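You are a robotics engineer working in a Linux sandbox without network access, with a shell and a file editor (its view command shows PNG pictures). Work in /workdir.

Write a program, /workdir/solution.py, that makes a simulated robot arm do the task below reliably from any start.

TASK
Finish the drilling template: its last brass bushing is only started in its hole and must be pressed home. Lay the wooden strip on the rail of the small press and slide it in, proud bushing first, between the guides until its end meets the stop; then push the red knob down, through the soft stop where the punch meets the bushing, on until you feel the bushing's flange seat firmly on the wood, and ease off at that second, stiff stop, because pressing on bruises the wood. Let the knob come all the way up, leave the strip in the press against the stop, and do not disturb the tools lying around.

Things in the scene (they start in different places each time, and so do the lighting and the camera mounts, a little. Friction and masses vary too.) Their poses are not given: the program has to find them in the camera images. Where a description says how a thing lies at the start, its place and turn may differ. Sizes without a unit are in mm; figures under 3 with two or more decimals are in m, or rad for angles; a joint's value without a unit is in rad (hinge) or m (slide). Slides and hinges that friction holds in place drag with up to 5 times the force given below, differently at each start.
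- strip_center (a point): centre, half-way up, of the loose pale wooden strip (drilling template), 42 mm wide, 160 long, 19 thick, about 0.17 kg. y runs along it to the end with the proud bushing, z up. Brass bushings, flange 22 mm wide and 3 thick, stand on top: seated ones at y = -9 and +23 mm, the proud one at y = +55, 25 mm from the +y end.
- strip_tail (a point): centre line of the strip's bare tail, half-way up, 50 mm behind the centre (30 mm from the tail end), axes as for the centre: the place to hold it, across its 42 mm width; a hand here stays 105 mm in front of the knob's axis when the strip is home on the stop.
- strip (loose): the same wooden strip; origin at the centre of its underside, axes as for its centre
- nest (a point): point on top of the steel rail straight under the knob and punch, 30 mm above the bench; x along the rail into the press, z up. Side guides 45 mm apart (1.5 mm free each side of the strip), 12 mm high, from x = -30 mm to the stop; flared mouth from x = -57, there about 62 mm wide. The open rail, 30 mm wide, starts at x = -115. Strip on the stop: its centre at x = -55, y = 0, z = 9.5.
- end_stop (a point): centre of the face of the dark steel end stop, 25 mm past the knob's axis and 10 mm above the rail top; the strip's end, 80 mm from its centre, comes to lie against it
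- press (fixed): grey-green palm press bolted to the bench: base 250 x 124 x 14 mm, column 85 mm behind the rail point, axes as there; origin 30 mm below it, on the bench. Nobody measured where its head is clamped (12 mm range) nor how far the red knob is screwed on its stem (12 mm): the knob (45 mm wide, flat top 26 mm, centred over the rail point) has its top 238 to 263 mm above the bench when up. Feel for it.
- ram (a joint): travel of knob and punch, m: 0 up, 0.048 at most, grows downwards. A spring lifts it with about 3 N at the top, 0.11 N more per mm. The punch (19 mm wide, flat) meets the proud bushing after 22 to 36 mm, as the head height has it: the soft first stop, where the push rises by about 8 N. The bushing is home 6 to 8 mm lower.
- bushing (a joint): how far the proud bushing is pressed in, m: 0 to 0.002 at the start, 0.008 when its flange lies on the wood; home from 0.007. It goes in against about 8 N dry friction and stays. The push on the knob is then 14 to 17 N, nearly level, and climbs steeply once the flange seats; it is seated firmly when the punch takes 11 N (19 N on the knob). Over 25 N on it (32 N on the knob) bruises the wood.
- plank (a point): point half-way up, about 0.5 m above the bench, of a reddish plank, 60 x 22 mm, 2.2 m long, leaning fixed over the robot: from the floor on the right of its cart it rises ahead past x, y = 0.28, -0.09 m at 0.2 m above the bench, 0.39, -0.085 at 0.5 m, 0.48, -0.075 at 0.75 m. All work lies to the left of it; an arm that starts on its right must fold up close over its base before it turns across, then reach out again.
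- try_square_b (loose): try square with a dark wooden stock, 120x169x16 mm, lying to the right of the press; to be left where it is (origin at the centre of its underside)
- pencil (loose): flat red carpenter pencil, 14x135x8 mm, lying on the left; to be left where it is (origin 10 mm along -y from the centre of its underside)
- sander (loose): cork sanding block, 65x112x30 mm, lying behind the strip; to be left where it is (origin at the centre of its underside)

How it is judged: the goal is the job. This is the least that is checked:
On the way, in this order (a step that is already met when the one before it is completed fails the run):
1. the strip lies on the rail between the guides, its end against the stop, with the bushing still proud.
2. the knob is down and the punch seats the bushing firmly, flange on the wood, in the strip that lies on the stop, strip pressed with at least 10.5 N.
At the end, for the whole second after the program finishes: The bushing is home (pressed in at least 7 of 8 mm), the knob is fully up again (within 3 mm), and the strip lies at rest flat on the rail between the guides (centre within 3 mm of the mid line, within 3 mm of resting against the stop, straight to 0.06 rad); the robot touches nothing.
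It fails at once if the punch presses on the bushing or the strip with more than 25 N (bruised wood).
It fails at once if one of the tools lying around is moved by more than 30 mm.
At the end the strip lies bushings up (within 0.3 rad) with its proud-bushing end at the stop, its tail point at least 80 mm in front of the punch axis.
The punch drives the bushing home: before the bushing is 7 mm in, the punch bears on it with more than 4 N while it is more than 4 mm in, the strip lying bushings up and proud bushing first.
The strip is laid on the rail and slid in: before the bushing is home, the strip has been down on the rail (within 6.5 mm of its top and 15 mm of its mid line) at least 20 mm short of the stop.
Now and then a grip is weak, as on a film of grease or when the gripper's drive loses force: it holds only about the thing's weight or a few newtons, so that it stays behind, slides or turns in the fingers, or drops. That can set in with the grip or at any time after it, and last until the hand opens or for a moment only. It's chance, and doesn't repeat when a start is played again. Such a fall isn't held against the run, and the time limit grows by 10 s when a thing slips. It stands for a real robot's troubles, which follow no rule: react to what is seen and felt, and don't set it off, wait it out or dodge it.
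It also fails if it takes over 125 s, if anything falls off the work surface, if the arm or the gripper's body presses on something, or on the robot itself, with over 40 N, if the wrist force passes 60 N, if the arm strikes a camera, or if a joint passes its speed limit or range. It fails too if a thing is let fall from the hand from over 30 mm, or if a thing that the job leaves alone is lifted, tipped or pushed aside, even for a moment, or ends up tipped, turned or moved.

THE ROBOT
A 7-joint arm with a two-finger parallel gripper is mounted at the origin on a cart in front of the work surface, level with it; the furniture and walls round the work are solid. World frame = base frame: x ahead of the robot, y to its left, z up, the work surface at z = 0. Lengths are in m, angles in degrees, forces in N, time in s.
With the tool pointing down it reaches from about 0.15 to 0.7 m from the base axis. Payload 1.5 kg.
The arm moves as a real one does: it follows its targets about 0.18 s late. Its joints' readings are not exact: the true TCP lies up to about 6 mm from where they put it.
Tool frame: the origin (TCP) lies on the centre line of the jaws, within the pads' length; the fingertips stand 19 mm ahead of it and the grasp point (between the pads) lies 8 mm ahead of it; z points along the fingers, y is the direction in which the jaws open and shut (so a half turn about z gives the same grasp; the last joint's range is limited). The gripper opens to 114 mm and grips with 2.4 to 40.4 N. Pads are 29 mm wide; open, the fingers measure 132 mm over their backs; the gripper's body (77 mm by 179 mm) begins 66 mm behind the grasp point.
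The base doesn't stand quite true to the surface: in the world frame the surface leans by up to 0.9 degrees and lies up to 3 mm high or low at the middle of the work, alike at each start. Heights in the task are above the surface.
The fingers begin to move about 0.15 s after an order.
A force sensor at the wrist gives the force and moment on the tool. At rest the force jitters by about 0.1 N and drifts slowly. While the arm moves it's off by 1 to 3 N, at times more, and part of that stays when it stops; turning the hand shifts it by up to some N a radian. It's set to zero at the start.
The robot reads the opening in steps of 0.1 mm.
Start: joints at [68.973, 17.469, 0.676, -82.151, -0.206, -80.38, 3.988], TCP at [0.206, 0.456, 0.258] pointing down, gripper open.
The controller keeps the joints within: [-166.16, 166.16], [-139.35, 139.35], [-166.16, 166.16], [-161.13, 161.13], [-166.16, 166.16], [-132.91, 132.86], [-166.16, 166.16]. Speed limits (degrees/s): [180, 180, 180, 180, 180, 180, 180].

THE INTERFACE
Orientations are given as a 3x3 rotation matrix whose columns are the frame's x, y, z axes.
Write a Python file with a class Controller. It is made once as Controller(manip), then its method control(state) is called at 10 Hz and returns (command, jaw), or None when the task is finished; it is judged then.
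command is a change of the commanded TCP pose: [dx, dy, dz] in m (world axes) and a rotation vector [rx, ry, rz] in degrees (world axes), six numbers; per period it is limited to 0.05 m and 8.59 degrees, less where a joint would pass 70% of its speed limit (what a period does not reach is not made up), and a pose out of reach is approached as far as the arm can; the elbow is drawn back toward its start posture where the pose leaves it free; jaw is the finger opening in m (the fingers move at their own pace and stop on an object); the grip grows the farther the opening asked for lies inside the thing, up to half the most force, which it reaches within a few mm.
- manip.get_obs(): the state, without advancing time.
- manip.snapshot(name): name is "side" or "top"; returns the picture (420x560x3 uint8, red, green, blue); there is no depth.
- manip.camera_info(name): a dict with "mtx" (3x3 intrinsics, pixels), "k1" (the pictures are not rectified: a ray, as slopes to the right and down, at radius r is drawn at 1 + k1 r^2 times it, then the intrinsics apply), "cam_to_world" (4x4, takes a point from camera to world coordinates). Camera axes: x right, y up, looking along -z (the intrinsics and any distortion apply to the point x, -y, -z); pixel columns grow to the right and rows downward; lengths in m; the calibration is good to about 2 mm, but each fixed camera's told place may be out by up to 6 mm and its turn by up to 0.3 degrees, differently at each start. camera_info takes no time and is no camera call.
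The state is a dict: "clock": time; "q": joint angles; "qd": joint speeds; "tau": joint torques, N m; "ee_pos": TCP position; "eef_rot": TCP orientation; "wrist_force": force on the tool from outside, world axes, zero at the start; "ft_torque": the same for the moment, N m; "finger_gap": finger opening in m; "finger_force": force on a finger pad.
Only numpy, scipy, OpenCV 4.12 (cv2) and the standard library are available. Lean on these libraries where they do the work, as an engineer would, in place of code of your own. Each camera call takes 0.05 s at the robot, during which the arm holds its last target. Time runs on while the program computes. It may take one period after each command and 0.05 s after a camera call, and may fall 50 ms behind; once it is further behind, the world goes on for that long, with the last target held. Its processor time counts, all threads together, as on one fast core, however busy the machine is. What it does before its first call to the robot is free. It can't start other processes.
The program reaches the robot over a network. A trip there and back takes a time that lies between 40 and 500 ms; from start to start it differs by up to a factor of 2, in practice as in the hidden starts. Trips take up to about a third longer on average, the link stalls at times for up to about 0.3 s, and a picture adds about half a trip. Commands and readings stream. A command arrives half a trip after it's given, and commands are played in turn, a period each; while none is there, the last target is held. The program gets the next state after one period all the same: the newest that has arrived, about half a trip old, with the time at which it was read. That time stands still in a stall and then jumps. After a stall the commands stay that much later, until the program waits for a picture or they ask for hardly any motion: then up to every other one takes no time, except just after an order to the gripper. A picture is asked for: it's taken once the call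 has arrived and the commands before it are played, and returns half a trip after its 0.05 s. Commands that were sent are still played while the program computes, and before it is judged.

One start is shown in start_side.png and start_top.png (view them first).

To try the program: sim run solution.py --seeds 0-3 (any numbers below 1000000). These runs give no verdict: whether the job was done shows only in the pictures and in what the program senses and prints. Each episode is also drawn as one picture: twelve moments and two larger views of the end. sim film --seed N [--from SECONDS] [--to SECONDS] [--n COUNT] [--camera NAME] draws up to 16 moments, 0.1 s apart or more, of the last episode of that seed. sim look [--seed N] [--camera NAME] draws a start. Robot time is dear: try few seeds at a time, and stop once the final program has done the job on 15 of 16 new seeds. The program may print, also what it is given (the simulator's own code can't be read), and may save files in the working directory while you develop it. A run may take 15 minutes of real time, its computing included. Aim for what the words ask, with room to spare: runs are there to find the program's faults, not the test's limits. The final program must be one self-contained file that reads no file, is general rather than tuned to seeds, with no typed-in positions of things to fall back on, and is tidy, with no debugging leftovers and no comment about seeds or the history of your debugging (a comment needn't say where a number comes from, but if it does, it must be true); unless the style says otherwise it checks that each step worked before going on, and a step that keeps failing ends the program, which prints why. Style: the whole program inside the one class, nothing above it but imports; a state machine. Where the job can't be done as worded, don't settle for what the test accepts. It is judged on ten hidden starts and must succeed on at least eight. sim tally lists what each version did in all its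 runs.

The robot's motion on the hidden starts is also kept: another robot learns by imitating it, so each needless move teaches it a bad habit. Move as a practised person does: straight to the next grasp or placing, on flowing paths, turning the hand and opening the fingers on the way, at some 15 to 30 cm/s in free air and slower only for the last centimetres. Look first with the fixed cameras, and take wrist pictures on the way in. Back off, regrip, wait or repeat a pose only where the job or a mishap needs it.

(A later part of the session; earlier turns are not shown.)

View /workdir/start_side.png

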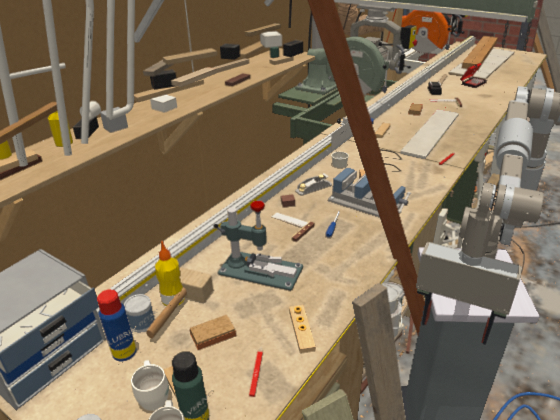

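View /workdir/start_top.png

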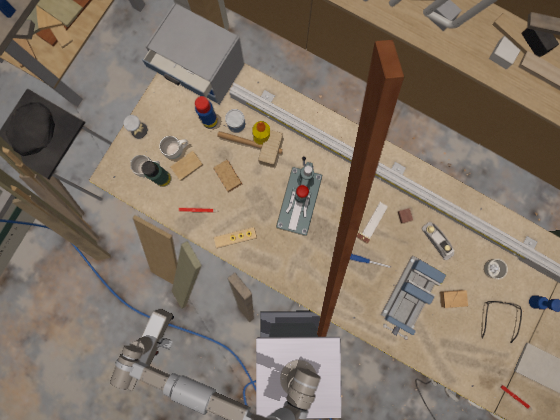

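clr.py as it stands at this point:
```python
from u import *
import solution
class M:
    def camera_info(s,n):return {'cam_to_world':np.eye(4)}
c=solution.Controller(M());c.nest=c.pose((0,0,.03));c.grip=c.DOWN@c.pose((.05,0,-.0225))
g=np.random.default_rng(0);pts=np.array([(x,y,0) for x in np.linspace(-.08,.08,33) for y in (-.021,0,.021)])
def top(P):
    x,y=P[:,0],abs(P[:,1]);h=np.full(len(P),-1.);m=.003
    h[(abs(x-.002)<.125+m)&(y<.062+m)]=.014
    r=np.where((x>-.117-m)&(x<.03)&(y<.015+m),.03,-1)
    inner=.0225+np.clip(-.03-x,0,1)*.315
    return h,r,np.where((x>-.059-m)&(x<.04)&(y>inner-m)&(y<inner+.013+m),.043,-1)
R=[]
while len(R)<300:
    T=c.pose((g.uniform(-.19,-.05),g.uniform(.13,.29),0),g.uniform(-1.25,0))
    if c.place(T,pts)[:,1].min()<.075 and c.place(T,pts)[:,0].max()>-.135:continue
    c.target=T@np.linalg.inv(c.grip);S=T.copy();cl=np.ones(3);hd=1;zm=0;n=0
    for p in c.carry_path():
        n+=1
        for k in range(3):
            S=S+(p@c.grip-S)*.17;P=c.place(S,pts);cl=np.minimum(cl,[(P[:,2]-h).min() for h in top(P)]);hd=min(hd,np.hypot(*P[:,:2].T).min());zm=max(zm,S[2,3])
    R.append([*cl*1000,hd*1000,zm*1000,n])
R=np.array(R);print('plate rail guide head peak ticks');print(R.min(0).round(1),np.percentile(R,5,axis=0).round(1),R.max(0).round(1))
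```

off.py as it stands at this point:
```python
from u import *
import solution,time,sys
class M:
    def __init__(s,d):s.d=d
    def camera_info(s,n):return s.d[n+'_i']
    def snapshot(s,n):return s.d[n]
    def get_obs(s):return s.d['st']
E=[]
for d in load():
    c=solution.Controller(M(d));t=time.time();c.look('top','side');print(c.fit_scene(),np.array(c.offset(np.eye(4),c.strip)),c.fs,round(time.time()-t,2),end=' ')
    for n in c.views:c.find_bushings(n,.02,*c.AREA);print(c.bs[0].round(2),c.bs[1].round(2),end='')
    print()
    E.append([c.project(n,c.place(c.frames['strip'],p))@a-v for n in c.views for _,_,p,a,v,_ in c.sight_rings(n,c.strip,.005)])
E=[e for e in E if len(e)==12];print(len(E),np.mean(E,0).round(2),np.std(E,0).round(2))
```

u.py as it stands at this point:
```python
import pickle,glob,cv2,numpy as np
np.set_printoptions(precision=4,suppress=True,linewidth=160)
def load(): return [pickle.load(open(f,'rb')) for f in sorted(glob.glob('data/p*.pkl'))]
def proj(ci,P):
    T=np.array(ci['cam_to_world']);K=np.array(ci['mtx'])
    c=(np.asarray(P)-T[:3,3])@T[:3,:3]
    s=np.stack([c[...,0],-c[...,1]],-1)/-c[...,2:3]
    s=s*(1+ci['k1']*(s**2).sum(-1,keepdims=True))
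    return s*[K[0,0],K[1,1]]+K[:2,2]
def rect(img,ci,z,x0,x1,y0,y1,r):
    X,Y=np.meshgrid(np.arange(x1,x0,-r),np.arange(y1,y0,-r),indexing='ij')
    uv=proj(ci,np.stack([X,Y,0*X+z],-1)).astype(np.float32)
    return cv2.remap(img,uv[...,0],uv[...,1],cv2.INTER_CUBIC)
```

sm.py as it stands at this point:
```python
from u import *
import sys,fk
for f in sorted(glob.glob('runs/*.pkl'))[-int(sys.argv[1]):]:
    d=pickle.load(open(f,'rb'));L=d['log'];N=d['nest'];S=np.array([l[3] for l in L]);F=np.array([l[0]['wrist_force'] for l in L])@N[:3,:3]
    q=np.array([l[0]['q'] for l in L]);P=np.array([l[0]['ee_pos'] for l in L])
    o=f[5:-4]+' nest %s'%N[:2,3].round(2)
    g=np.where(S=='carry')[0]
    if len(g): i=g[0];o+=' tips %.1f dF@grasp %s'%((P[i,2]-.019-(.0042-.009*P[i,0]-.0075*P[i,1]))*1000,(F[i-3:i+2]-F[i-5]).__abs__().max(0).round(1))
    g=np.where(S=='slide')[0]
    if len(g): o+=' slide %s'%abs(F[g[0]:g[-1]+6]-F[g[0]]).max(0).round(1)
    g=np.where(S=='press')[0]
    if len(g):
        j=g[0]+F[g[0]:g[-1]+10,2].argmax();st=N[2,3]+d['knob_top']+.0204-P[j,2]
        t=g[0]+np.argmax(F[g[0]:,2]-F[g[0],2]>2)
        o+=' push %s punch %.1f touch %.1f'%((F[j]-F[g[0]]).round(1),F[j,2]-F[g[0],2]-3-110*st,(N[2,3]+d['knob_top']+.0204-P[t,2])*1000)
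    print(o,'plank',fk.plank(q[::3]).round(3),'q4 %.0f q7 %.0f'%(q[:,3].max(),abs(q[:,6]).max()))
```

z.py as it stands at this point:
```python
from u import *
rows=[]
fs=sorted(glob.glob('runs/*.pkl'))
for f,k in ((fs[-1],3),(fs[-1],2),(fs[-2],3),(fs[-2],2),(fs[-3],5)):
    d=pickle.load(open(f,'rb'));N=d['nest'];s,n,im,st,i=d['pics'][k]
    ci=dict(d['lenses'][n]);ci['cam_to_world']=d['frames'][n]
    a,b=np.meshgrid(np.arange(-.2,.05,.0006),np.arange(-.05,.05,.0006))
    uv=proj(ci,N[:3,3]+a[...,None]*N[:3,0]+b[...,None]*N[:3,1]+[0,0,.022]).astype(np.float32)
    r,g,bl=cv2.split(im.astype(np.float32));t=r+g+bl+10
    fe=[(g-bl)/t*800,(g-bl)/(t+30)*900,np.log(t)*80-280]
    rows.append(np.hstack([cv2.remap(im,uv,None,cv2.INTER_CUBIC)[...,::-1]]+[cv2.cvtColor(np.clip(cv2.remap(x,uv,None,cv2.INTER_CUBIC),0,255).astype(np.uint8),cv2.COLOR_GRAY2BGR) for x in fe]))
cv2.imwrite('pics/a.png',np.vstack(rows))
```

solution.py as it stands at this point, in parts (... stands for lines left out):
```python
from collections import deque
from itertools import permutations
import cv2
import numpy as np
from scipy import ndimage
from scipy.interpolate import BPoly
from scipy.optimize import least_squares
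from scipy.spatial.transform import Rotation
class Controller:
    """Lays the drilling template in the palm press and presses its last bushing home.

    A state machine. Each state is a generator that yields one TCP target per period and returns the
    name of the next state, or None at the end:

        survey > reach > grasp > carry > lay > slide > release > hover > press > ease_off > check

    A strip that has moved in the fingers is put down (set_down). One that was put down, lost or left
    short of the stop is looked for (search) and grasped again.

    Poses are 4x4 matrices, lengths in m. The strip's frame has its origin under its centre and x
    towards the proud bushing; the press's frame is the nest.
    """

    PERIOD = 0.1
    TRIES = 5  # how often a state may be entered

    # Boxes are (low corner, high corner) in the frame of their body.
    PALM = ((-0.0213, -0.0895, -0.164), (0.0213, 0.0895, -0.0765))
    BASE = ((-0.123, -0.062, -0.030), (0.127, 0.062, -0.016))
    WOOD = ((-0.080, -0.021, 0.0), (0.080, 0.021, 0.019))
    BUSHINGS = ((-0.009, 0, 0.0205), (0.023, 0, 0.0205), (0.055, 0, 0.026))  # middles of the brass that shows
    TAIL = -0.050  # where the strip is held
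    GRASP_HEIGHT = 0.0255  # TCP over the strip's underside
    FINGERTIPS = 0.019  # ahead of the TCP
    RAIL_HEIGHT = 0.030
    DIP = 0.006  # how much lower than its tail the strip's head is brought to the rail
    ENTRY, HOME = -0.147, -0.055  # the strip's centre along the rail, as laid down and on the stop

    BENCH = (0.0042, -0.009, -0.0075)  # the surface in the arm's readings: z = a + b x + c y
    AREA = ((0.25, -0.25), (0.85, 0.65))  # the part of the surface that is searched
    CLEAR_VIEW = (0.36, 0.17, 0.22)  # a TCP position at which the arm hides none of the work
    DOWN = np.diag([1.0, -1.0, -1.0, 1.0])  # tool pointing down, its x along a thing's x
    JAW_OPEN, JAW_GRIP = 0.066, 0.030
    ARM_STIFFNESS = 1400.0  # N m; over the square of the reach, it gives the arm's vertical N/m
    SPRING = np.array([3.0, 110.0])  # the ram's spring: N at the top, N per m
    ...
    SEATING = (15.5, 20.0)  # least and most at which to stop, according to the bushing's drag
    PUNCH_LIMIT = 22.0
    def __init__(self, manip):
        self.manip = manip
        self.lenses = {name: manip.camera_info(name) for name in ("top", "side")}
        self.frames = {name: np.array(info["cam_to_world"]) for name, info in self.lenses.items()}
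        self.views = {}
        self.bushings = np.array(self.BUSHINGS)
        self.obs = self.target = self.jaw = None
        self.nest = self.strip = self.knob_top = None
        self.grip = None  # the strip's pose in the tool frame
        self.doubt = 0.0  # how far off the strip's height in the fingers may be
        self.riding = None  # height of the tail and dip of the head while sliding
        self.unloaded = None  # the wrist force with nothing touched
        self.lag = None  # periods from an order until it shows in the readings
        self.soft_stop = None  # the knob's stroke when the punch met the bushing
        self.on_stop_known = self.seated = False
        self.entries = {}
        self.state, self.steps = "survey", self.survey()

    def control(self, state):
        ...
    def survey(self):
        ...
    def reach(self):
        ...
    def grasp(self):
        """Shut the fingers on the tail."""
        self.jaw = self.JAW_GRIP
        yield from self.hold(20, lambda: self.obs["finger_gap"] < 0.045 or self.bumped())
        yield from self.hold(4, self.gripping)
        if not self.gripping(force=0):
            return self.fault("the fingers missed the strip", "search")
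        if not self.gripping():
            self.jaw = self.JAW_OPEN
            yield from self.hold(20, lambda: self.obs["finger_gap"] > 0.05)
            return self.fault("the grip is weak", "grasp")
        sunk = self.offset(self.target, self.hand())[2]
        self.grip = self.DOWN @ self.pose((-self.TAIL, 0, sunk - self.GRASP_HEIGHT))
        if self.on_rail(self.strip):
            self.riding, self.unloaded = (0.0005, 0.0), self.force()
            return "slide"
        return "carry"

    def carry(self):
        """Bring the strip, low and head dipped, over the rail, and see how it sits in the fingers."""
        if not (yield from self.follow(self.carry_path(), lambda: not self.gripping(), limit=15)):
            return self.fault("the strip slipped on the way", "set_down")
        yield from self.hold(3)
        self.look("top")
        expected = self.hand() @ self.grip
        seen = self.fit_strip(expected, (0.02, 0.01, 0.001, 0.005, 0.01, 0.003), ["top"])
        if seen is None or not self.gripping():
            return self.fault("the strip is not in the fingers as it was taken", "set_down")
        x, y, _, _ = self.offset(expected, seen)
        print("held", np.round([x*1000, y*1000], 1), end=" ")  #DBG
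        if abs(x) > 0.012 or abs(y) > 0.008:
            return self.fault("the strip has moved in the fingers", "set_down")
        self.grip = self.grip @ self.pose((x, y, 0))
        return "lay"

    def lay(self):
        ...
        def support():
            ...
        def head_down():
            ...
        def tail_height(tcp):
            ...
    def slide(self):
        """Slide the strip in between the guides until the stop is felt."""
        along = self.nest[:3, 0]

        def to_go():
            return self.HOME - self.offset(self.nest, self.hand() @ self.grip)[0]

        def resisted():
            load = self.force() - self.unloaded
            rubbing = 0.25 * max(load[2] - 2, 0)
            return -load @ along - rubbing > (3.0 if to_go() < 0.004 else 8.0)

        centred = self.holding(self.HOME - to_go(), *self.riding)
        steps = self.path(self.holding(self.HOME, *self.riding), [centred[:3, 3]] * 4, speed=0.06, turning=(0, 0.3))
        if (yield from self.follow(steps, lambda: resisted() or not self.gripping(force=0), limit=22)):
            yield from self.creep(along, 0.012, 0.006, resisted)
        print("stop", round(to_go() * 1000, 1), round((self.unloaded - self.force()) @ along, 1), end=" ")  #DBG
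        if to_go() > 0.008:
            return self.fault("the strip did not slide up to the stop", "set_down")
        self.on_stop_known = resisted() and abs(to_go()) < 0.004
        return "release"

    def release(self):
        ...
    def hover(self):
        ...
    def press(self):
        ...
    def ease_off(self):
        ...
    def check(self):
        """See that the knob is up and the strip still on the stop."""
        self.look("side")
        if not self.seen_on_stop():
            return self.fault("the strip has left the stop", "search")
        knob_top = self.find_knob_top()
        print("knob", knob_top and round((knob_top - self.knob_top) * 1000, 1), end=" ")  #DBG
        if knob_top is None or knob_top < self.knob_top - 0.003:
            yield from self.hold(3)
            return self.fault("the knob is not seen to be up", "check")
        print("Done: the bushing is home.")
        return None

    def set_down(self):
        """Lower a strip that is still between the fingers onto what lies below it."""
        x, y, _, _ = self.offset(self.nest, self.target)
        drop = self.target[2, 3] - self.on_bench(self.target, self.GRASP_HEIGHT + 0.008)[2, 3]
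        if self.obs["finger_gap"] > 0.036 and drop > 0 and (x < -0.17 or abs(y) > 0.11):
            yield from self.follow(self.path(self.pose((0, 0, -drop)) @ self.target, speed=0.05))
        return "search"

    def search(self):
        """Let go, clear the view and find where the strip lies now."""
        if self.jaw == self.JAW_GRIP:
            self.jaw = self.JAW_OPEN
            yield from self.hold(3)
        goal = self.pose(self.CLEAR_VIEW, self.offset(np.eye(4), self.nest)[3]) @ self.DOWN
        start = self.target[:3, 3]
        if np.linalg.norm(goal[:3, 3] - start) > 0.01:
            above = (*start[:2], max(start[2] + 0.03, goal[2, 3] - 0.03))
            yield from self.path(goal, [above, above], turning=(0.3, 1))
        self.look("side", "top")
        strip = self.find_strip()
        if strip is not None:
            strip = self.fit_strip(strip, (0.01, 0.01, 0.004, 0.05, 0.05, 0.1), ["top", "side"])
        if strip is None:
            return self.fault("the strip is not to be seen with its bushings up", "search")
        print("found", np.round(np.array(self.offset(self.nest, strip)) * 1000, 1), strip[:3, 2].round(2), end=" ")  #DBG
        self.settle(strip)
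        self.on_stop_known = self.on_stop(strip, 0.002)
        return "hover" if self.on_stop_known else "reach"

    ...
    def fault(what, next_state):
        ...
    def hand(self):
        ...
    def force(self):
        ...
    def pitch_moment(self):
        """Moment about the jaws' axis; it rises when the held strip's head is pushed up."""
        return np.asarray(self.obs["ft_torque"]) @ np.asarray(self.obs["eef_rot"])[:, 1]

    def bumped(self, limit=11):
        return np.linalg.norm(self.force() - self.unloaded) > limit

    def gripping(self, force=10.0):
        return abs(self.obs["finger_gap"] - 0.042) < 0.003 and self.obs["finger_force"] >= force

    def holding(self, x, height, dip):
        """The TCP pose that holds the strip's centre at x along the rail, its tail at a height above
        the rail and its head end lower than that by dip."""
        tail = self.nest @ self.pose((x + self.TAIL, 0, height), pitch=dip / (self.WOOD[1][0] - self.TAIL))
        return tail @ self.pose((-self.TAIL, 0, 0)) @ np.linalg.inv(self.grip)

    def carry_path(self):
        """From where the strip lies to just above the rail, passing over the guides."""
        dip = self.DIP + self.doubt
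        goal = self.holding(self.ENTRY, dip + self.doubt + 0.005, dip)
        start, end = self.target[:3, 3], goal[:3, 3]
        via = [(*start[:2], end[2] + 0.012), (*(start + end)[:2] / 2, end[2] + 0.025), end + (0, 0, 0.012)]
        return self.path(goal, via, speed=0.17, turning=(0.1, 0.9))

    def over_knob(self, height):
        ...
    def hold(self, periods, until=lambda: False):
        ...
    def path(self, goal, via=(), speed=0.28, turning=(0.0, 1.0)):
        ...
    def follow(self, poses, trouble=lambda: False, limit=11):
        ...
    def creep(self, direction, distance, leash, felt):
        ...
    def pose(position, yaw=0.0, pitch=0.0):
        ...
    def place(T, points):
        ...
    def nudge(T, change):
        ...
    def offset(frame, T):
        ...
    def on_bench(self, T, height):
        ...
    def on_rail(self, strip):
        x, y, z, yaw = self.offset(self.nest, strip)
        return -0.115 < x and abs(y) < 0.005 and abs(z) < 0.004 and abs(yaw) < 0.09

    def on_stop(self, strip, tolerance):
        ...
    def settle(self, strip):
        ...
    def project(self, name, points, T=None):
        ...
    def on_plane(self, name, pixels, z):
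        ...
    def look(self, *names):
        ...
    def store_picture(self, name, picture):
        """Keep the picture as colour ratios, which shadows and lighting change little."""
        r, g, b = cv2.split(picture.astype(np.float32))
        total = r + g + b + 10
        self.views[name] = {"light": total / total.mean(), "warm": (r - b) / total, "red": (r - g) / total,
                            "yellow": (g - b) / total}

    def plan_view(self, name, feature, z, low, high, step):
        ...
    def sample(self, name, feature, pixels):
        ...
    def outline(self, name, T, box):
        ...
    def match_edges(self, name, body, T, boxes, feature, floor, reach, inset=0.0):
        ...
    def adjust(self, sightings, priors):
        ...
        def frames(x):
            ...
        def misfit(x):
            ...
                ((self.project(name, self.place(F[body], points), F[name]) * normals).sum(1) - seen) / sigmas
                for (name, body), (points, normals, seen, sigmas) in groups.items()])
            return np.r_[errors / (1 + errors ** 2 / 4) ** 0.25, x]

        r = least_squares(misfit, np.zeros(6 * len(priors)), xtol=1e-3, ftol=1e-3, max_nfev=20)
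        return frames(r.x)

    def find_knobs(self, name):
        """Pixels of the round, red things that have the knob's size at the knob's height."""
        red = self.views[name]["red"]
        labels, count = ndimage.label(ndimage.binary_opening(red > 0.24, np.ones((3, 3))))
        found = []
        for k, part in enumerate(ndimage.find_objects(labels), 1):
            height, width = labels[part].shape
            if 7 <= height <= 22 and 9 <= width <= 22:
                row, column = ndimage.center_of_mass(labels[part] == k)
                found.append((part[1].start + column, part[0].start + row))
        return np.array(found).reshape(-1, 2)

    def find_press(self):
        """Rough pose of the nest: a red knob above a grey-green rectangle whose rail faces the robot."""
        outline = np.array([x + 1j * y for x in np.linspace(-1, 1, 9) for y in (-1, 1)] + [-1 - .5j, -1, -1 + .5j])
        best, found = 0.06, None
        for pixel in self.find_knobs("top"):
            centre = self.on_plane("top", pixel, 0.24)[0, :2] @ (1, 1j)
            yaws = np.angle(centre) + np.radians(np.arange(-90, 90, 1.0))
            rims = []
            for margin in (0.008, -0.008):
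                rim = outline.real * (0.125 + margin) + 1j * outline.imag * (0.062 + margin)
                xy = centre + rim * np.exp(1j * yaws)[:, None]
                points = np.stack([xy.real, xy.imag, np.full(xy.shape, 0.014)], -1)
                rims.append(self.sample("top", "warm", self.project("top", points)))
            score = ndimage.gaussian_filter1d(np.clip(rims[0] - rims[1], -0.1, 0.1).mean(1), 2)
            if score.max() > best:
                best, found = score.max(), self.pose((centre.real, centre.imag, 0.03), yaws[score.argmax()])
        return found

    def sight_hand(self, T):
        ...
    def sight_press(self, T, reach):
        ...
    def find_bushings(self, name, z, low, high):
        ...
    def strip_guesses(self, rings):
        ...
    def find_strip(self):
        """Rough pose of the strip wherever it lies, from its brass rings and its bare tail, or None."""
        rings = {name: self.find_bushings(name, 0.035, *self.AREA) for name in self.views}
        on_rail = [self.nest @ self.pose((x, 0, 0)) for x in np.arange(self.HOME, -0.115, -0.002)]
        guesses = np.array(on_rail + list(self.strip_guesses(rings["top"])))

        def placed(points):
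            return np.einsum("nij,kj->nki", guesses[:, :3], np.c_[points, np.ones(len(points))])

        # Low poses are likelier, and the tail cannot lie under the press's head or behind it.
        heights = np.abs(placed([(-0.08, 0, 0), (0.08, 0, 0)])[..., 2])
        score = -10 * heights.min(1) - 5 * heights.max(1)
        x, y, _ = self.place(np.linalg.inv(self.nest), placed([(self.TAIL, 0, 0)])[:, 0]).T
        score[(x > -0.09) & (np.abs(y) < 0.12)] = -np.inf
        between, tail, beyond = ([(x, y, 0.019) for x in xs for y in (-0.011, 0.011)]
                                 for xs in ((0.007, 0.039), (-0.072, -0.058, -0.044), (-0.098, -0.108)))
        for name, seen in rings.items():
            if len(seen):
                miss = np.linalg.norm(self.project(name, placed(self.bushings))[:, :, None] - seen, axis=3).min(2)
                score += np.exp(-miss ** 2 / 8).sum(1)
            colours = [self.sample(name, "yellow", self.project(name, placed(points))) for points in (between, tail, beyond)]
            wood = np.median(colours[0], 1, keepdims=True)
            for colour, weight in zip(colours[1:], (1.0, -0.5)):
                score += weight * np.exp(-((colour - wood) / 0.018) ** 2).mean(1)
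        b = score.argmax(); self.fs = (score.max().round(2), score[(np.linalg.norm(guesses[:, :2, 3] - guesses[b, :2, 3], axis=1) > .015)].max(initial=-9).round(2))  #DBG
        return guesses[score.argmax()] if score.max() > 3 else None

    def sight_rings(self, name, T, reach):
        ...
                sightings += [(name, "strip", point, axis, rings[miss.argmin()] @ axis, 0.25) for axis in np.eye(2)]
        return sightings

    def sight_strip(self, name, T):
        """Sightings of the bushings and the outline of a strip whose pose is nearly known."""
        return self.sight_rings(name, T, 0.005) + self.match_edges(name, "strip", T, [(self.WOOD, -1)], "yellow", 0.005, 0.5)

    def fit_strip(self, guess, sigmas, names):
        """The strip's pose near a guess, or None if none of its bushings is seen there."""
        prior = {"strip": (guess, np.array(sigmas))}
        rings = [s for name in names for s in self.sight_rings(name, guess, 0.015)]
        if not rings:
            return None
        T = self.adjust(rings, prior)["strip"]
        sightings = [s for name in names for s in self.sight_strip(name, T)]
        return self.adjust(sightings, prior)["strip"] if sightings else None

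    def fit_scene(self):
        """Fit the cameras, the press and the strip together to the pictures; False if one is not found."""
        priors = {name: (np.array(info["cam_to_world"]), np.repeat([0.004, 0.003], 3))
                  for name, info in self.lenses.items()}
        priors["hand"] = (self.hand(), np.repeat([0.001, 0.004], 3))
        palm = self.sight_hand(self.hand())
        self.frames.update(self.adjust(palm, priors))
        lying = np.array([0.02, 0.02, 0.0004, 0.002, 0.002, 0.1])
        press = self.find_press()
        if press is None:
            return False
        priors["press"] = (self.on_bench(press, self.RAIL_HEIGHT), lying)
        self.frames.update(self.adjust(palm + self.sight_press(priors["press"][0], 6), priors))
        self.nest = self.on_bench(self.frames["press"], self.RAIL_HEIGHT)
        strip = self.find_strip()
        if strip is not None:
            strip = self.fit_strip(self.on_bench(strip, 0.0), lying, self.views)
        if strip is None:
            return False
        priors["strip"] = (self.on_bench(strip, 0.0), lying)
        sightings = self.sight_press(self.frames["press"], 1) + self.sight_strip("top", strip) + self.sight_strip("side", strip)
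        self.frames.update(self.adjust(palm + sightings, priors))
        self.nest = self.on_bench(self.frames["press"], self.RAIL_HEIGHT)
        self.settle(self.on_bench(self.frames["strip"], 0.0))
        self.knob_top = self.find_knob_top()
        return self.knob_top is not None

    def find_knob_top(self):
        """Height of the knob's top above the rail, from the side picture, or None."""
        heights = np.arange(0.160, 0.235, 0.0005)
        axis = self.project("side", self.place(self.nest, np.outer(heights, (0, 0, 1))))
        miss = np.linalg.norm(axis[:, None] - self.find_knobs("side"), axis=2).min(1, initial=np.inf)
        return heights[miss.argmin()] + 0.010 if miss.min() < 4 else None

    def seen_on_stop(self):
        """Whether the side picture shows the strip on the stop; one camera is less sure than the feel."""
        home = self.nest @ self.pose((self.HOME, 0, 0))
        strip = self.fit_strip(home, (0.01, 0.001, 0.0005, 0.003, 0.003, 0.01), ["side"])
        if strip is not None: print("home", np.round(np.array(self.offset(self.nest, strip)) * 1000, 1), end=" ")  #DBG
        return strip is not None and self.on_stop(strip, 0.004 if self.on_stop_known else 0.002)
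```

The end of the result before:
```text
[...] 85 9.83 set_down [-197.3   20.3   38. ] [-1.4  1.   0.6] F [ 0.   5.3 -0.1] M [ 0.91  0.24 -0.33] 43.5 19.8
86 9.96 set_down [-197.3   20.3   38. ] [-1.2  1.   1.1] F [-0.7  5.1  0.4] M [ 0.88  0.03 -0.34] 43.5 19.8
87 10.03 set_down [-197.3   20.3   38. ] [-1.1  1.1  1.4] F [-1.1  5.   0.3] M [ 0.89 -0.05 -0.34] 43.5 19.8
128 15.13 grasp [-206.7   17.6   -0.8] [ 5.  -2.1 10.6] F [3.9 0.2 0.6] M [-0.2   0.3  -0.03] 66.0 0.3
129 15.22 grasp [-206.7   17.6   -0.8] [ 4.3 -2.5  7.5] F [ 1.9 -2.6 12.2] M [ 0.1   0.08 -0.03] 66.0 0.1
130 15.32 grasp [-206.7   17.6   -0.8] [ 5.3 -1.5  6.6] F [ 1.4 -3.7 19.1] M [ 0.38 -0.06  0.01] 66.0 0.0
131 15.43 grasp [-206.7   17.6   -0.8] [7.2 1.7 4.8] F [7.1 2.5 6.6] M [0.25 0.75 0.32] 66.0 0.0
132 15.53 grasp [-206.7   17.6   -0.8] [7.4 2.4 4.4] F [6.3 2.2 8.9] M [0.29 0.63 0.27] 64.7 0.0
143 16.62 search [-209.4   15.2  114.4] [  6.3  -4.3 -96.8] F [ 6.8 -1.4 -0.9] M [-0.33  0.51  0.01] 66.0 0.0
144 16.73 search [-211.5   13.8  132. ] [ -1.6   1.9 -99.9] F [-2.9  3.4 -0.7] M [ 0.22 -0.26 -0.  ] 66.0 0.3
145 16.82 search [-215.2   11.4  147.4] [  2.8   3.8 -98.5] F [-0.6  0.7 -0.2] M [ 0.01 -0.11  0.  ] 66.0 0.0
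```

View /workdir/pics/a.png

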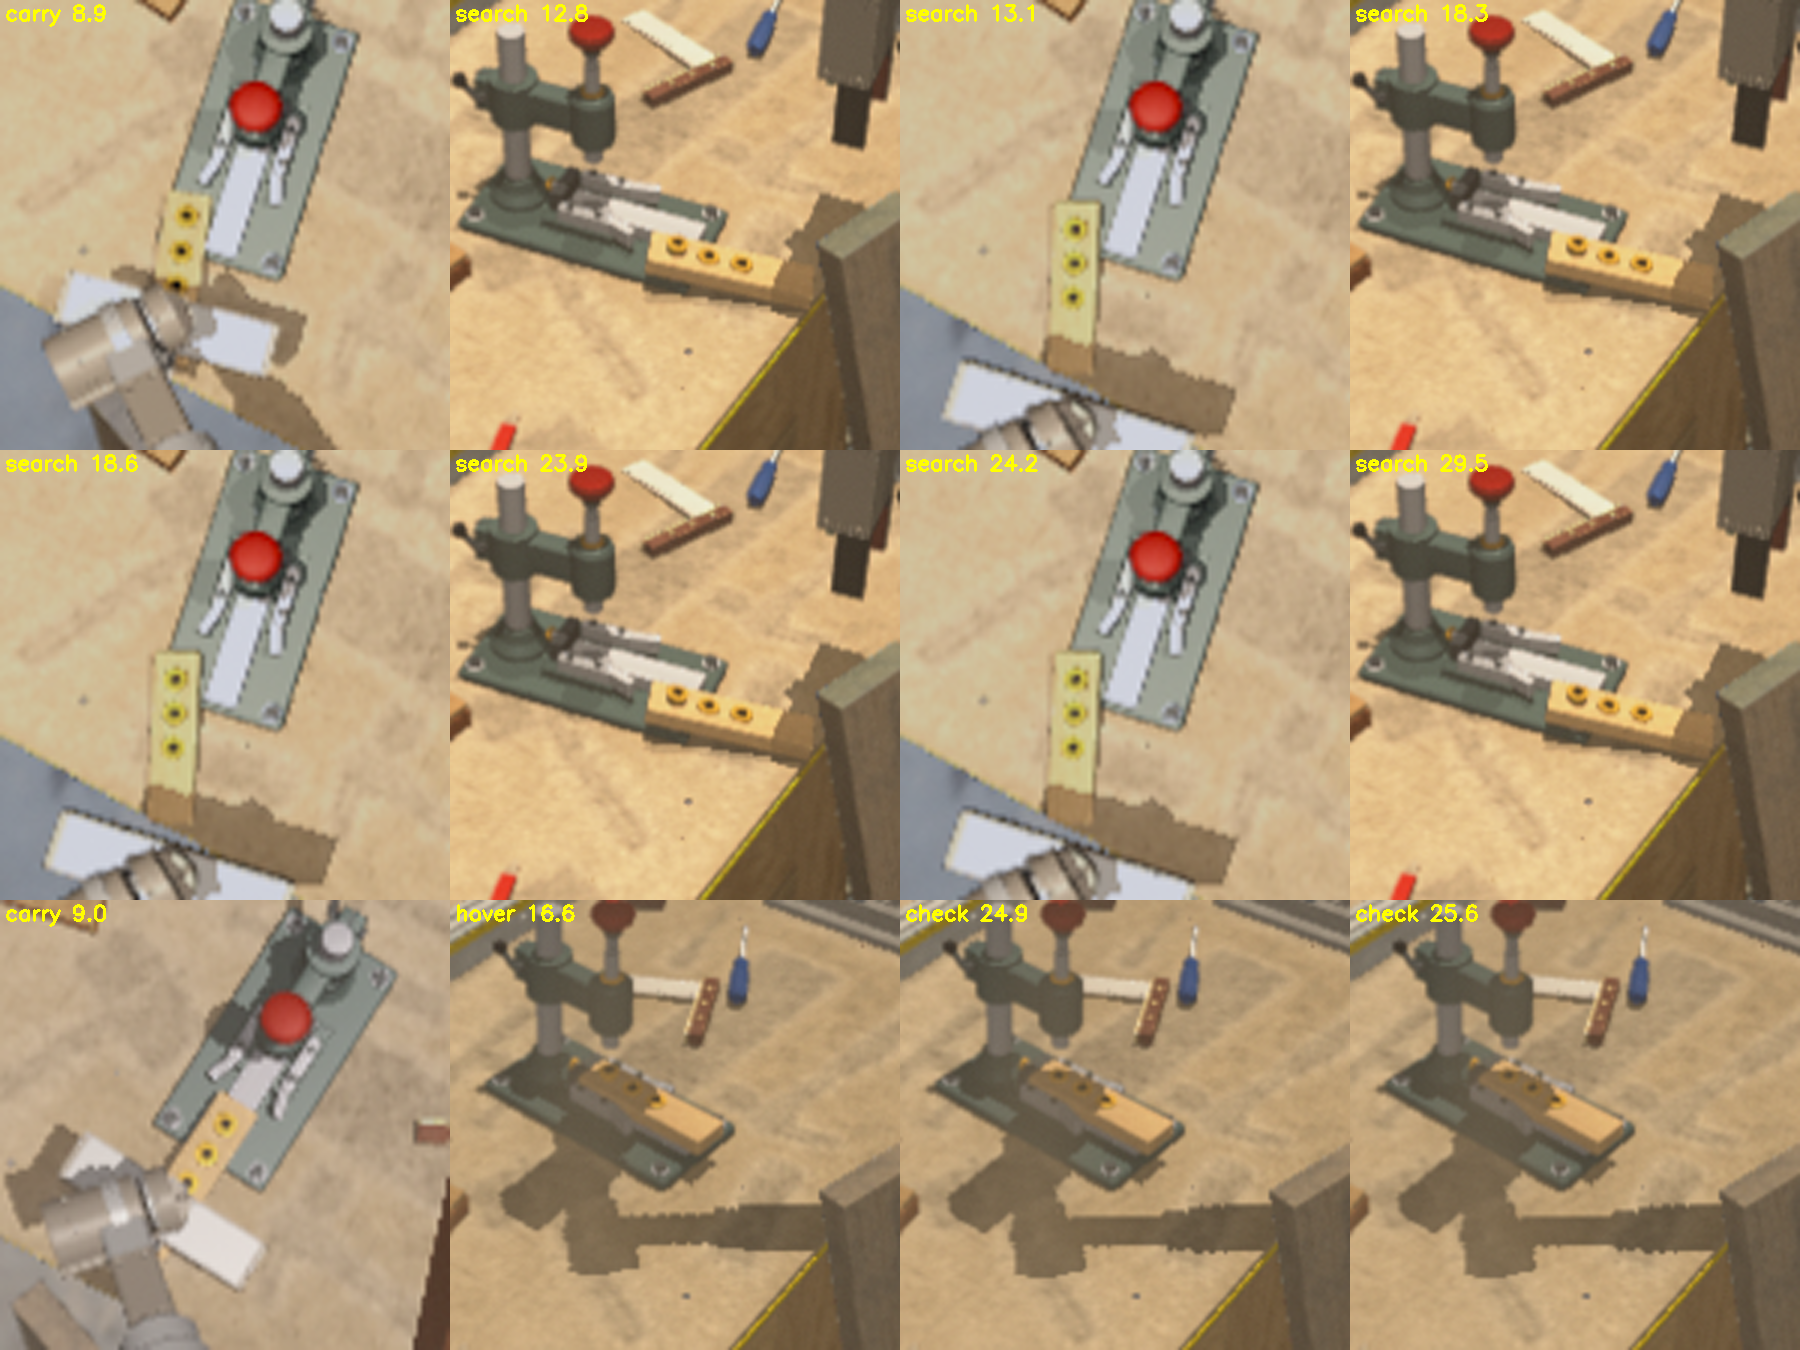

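```bash
cd /workdir; python3 - <<'E'
s=open('solution.py').read()
def rep(a,b):
    global s
    assert a in s,a
    s=s.replace(a,b)
s=s.replace("self.TAIL","self.tail")
rep("    TAIL = -0.050  # where the strip is held\n","    TAIL = -0.050  # where the strip is held\n    NEAR_MIDDLE = -0.030  # where a fallen strip is held, as its tail may lie at the bench's edge\n")
rep("        self.grip = None ","        self.tail = self.TAIL\n        self.grip = None ")
rep('''        goal = self.strip @ self.pose((self.tail, 0, self.GRASP_HEIGHT)) @ self.DOWN
        self.jaw = self.JAW_OPEN
        self.unloaded = self.force()
        via = [self.place(goal, (0, 0, -height)) for height in (0.15, 0.08)]
''','''        goal = self.astride()
        self.jaw = self.JAW_OPEN
        self.unloaded = self.force()
        far = np.linalg.norm(goal[:3, 3] - self.target[:3, 3]) > 0.03
        via = [self.place(goal, (0, 0, -height)) for height in (0.15, 0.08)] if far else []
''')
rep('''        yield from self.hold(20, lambda: self.obs["finger_gap"] < 0.045 or self.bumped())
        yield from self.hold(4, self.gripping)
        if not self.gripping(force=0):
''','''        yield from self.hold(20, lambda: self.obs["finger_gap"] < 0.045 or self.bumped(18))
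        if not self.bumped(18):
            yield from self.hold(4, self.gripping)
        if not self.gripping(force=0):
''')
rep('''        if not (yield from self.follow(self.carry_path(), lambda: not self.gripping(), limit=15)):
            return self.fault("the strip slipped on the way", "set_down")
''','''
        def slipping():
            over_rail = abs(self.offset(self.nest, self.hand())[1]) < 0.015
            return not self.gripping(force=0) if over_rail else not self.gripping()

        if not (yield from self.follow(self.carry_path(), slipping)):
            return self.fault("the strip slipped on the way", "put_back")
''')
rep('''            return self.fault("the strip is not in the fingers as it was taken", "set_down")''','''            return self.fault("the strip is not in the fingers as it was taken", "put_back")''')
rep('''            return self.fault("the strip has moved in the fingers", "set_down")''','''            return self.fault("the strip has moved in the fingers", "put_back")''')
rep('''"the strip did not slide up to the stop", "set_down")''','''"the strip did not slide up to the stop", "search")''')
a=s.index("    def set_down(self)");b=s.index("    def search(self)")
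s=s[:a]+'''    def put_back(self):
        """Return a strip that has slipped in the fingers to its place on the bench, to grip it afresh."""
        goal = self.pose((0, 0, 0.006)) @ self.first_place @ np.linalg.inv(self.grip)
        self.unloaded = self.force()
        top = max(self.target[2, 3], goal[2, 3] + 0.015)
        steps = self.path(goal, [(*self.target[:2, 3], top), (*goal[:2, 3], top)], speed=0.15, turning=(0, 0.9))
        if not (yield from self.follow(steps, lambda: self.obs["finger_gap"] < 0.036, limit=18)):
            return "search"
        yield from self.hold(2)
        self.jaw = self.JAW_OPEN
        yield from self.hold(5)
        self.look("top")
        strip = self.fit_strip(self.first_place, (0.02, 0.02, 0.0004, 0.002, 0.002, 0.1), ["top"], least=3)
        if strip is None:
            return "search"
        x, y, _, yaw = self.offset(self.first_place, strip)
        print("back", np.round([x*1000, y*1000, yaw*1000], 1), end=" ")  #DBG
        self.settle(strip)
        self.tail = self.TAIL
        return "reach"

'''+s[b:]
rep('''        self.settle(strip)
        self.on_stop_known =''','''        self.settle(strip)
        self.tail = self.TAIL if self.on_rail(strip) else self.NEAR_MIDDLE
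        self.on_stop_known =''')
rep("        self.settle(self.on_bench(self.frames[\"strip\"], 0.0))\n","        self.strip = self.first_place = self.on_bench(self.frames[\"strip\"], 0.0)\n")
rep("self.nest = self.strip = self.knob_top = None","self.nest = self.strip = self.first_place = self.knob_top = None")
rep("def gripping(self, force=10.0):","def gripping(self, force=16.0):")
rep("    def holding(",'''    def astride(self):
        """The TCP pose at which the strip is gripped where it lies."""
        return self.strip @ self.pose((self.tail, 0, self.GRASP_HEIGHT)) @ self.DOWN

    def holding(''')
rep("def fit_strip(self, guess, sigmas, names):","def fit_strip(self, guess, sigmas, names, least=1):")
rep("or None if none of its bushings is seen there","or None unless the least number of its bushings is seen there")
rep("        if not rings:\n","        if len(rings) < 2 * least:\n")
rep("placed([(self.tail, 0, 0)])","placed([(self.TAIL, 0, 0)])")
rep("abs(y) < 0.005 and abs(z)","abs(y) < 0.007 and abs(z)")
rep("TRIES = 5","TRIES = 6")
rep('"red": (r - g) / total,','"red": (r - 2 * g + b) / total,')
a=s.index("    def find_knobs");b=s.index("    def find_press")
s=s[:a]+'''    def find_knobs(self):
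        """Pixels of the red things in the top picture that are about the knob's size."""
        labels, _ = ndimage.label(ndimage.binary_opening(self.views["top"]["red"] > 0.15, np.ones((3, 3))))
        for k, part in enumerate(ndimage.find_objects(labels), 1):
            if all(9 <= size <= 22 for size in labels[part].shape):
                row, column = ndimage.center_of_mass(labels[part] == k)
                yield np.array([part[1].start + column, part[0].start + row])

'''+s[b:]
rep('self.find_knobs("top")','self.find_knobs()')
a=s.index("        heights = np.arange(0.160");b=s.index("    def seen_on_stop")
s=s[:a]+'''        heights = np.arange(0.160, 0.235, 0.0005)
        axis = self.project("side", self.place(self.nest, np.outer(heights, (0, 0, 1))))
        red = self.sample("side", "red", axis[:, None] + np.mgrid[-4:5, -6:7].reshape(2, -1).T[:, ::-1]).mean(1)
        self.kr = red.max()  #DBG
        if red.max() < 0.08:
            return None
        return np.average(heights, weights=np.maximum(red - 0.6 * red.max(), 0)) + 0.009

'''+s[b:]
rep("end[2] + 0.025), end + (0, 0, 0.012)]","end[2] + 0.020), end + (0, 0, 0.022)]")
rep('''    A strip that has moved in the fingers is put down (set_down). One that was put down, lost or left
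    short of the stop is looked for (search) and grasped again.''','''    A strip that slips in the fingers is returned to the bench (put_back) and gripped afresh. One that is
    lost or left short of the stop is looked for (search) and taken up where it lies.''')
open('solution.py','w').write(s)
E
python3 clr.py; python3 off.py | cut -c1-60
cat > z.py <<'E'
from u import *
import solution
class M:
    def camera_info(s,n):return s.d['lenses'][n]
for f in sorted(glob.glob('runs/*.pkl'))[2:]:
    d=pickle.load(open(f,'rb'));m=M();m.d=d;c=solution.Controller(m);P=d['pics']
    c.obs=P[1][3]
    for p in P[:2]:c.store_picture(p[1],p[2])
    o=[c.fit_scene(),round((c.knob_top-d['knob_top'])*1000,1),round(float(c.kr),2)]
    for s,n,im,st,i in P[2:]:
        if s in('check','ease_off','hover'):c.store_picture(n,im);o+=[s,round((c.find_knob_top()-c.knob_top)*1000,1),round(float(c.kr),2)]
    print(*o[:12])
E
python3 z.py
```

```text
plate rail guide head peak ticks
[ 9.7  7.4 -1.9 43.5 52.7 17. ] [22.1  7.4  0.2 49.5 53.2 19. ] [  23.8    7.8 1000.    67.9   54.2   29. ]
True [ 0.5799  0.3265 -0.0035 -1.6654] (np.float64(7.84), np
True [ 0.6322  0.2076 -0.003  -1.0415] (np.float64(7.84), np
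True [ 0.6094  0.2767 -0.0034 -1.4974] (np.float64(7.8), np.
True [ 0.6155  0.2961 -0.0036 -0.9107] (np.float64(7.81), np
True [ 0.6541  0.2497 -0.0036 -1.1892] (np.float64(7.85), np
True [ 0.6081  0.3002 -0.0035 -1.4484] (np.float64(7.81), np
True [ 0.5584  0.2273 -0.0025 -0.5976] (np.float64(7.77), np
True [ 0.6026  0.3415 -0.0038 -1.4452] (np.float64(7.83), np
True [ 0.6211  0.3257 -0.0038 -1.2116] (np.float64(7.77), np
True [ 0.6061  0.2307 -0.003  -1.478 ] (np.float64(7.79), np
True [ 0.6041  0.3028 -0.0035 -1.2324] (np.float64(7.77), np
True [ 0.5684  0.2526 -0.0028 -0.889 ] (np.float64(7.79), np
12 [ 0.04  0.01 -0.02  0.02 -0.05  0.02  0.03 -0.14  0.06 -0
True 0.1 0.62 hover -0.9 0.53
True -0.4 0.62 hover -0.6 0.54 check -0.9 0.54
True -0.4 0.61 hover -0.6 0.56 check -0.7 0.57
True -0.5 0.62 hover -1.6 0.53 hover -1.5 0.52 hover -1.3 0.52
True -0.5 0.62 hover -1.6 0.53 check -1.5 0.52
True -0.3 0.36 hover -1.3 0.22 check -1.5 0.22
True -0.8 0.66 hover -0.6 0.61 check -0.6 0.62
True 0.0 0.69 hover -0.7 0.59 check -0.8 0.61
True -0.7 0.62 hover -0.5 0.57 check -0.5 0.58
True -0.3 0.57
True -1.4 0.36 hover -1.9 0.28 check -1.8 0.3
True -0.6 0.34
True -3.7 0.18 hover -2.0 0.09 check -1.6 0.09 check -1.5 0.1
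True -0.3 0.57 hover -1.9 0.35 check -2.1 0.36
```

```bash
cd /workdir; python3 - <<'E'
s=open('solution.py').read()
def rep(a,b):
    global s
    assert a in s,a
    s=s.replace(a,b)
rep('''        self.unloaded = self.force()
        top = max(self.target[2, 3], goal[2, 3] + 0.015)
        steps = self.path(goal, [(*self.target[:2, 3], top), (*goal[:2, 3], top)], speed=0.15, turning=(0, 0.9))
        if not (yield from self.follow(steps, lambda: self.obs["finger_gap"] < 0.036, limit=18)):
            return "search"
''','''        top = self.nest[2, 3] + 0.055
        steps = self.path(goal, [(*self.target[:2, 3], top), (*goal[:2, 3], top)], speed=0.15, turning=(0.1, 0.9))
        if not (yield from self.follow(steps, self.empty, limit=18)):
            return "set_down"
''')
rep('''        x, y, _, yaw = self.offset(self.first_place, strip)
        print("back", np.round([x*1000, y*1000, yaw*1000], 1), end=" ")  #DBG
''','''        print("back", np.round(np.array(self.offset(self.first_place, strip))*1000, 1), end=" ")  #DBG
''')
rep('''    def search(self):''','''    def set_down(self):
        """Before letting go, lower a held strip that the rail does not support."""
        x, y, _, _ = self.offset(self.nest, self.target)
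        drop = self.target[2, 3] - self.on_bench(self.target, self.GRASP_HEIGHT + 0.008)[2, 3]
        if not self.empty() and drop > 0 and (x + (self.TAIL - self.tail) < -0.17 or abs(y) > 0.11):
            self.unloaded = self.force()
            yield from self.follow(self.path(self.pose((0, 0, -drop)) @ self.target, speed=0.03))
        return "search"

    def search(self):''')
rep('''"the strip did not slide up to the stop", "search")''','''"the strip did not slide up to the stop", "set_down")''')
rep("    def astride(",'''    def empty(self):
        return self.obs["finger_gap"] < 0.036

    def astride(''')
rep("via = [(*start[:2], end[2] + 0.012)","via = [(*start[:2], end[2] + 0.020)")
rep('''        self.kr = red.max()  #DBG
        if red.max() < 0.08:''','''        red -= red.min()
        self.kr = red.max()  #DBG
        if red.max() < 0.05:''')
rep("knob_top < self.knob_top - 0.003","knob_top < self.knob_top - 0.005")
rep("(search) and taken up where it lies.","(set_down, search) and taken up where it lies.")
open('solution.py','w').write(s)
s=open('inj.txt').read()
s=s[:s.index("    _c=control")]+'''    _c=control
    def control(s,st):
        if s.SPOOF and s.t0 is not None and (not s.over or len(s.log)-s.t1<10) and s.jaw<0.05: st=dict(st,finger_force=20.0)
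        return s._c(st)
'''
s=s.replace("0.0418","0.0421").replace("    t0=None","    SPOOF=MODE.endswith('S');MODE=MODE.rstrip('S')\n    t0=None")
open('inj.txt','w').write(s)
E
python3 clr.py; python3 z.py | tail -3; . inj.sh; (inj blip0 8; sleep 1) ; inj weakmid 11 ; inj blip0S 12; cat out_blip0.txt out_weakmid.txt out_blip0S.txt; python3 sm.py 3
```

```text
plate rail guide head peak ticks
[13.4  7.4 -0.3 43.6 53.6 17. ] [23.4  7.4  0.4 49.3 54.3 19. ] [  23.9    7.9 1000.    67.9   55.4   29. ]
True -0.6 0.35
True -3.7 0.19 hover -2.1 0.11 check -1.7 0.11 check -1.6 0.11
True -0.3 0.59 hover -1.9 0.38 check -2.1 0.39
seed 8: ran (33.07 s, 0.39 s of it while the program computed)
  peaks (forces smoothed over 0.04 s; joint_speed as a share of its limit): {'wrist_N': 26.22, 'joint_speed': 0.35}
  printed:
    [0.0 survey] [0.5 reach] [4.8 grasp] [5.7 carry] Trouble: the strip slipped on the way.
    [6.5 put_back] [6.8 search] found [  -89.9   222.5   -30.4 -1078.5] [ 0.01 -0.01  1.  ] [9.6 reach] [13.3 grasp] [14.1 carry] held [ 1.9 -2. ] [16.8 lay] lay True 0.6 [4.4 1.5 0.4] [18.5 slide] stop 0.6 4.5 [21.5 release] [21.8 hover] home [-54.7   2.1  -0.6   7.7] [24.3 press] lag 5 soft 29.5 in 7.9 drag 12.1 punch 16.7 [29.8 ease_off] home [-54.9   2.1  -0.6   8.5] knob -3.0 Done: the bushing is home.
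    [31.3 None] /workdir/runs/17992165419_2490.pkl
seed 8 drawn, picture: /workdir/pics/film_34_8.png
1 run
seed 11: ran (36.94 s, 0.39 s of it while the program computed)
  peaks (forces smoothed over 0.04 s; joint_speed as a share of its limit): {'wrist_N': 26.37, 'joint_speed': 0.29}
  printed:
    [0.0 survey] [0.5 reach] [4.9 grasp] [5.8 carry] Trouble: the strip slipped on the way.
    [7.5 put_back] [10.1 search] found [-156.    35.2  -17.4   15.1] [-0.14  0.05  0.99] [13.2 reach] [16.6 grasp] [17.4 carry] held [1.2 0.3] [18.9 lay] lay True 1.2 [ 5.9  2.3 -1.1] [21.7 slide] stop 1.3 4.0 [24.5 release] [24.8 hover] home [-55.1   1.8  -0.5   4.3] [27.2 press] lag 7 soft 24.3 in 6.9 drag 12.5 punch 17.0 [33.5 ease_off] home [-55.    1.8  -0.4   3.9] knob 0.1 Done: the bushing is home.
    [34.7 None] /workdir/runs/17992165982_2513.pkl
seed 11 drawn, picture: /workdir/pics/film_35_11.png
1 run
seed 12: ran (33.67 s, 0.37 s of it while the program computed)
  peaks (forces smoothed over 0.04 s; joint_speed as a share of its limit): {'wrist_N': 27.18, 'joint_speed': 0.32}
  printed:
    [0.0 survey] [0.5 reach] [4.8 grasp] [5.7 carry] Trouble: the strip slipped on the way.
    [6.8 search] found [-129.7  172.9  -30.2 -356.4] [0.03 0.01 1.  ] [9.2 reach] [12.8 grasp] [13.6 carry] held [0.5 2.9] [15.9 lay] lay False 3.0 [2.2 0.  4.2] [18.3 slide] stop 3.6 3.6 [20.9 release] [21.2 hover] home [-54.6   1.7  -0.4   6. ] [23.6 press] lag 6 soft 31.8 in 8.1 drag 12.3 punch 17.0 [30.3 ease_off] home [-54.4   1.6  -0.4   3.2] knob -0.7 Done: the bushing is home.
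    [31.8 None] /workdir/runs/17992166591_2537.pkl
seed 12 drawn, picture: /workdir/pics/film_36_12.png
1 run
17992165419_2490 nest [0.61 0.1 ] tips 2.6 dF@grasp [0.4 0.5 0.7] slide [8.5 1.3 5.2] push [-10.5  -3.8  23.8] punch 16.7 touch 2.6 plank [0.26  0.179 0.233] q4 -48 q7 118
17992165982_2513 nest [0.59 0.04] tips 3.4 dF@grasp [0.3 0.6 3.3] slide [8.  1.9 7. ] push [-10.2  -4.6  24.9] punch 18.5 touch 0.6 plank [0.247 0.154 0.205] q4 -73 q7 83
17992166591_2537 nest [0.64 0.09] tips 3.4 dF@grasp [0.4 0.5 0.9] slide [6.2 1.4 7.5] push [-10.4  -4.6  25.8] punch 18.4 touch 3.1 plank [0.246 0.173 0.254] q4 -55 q7 87
```

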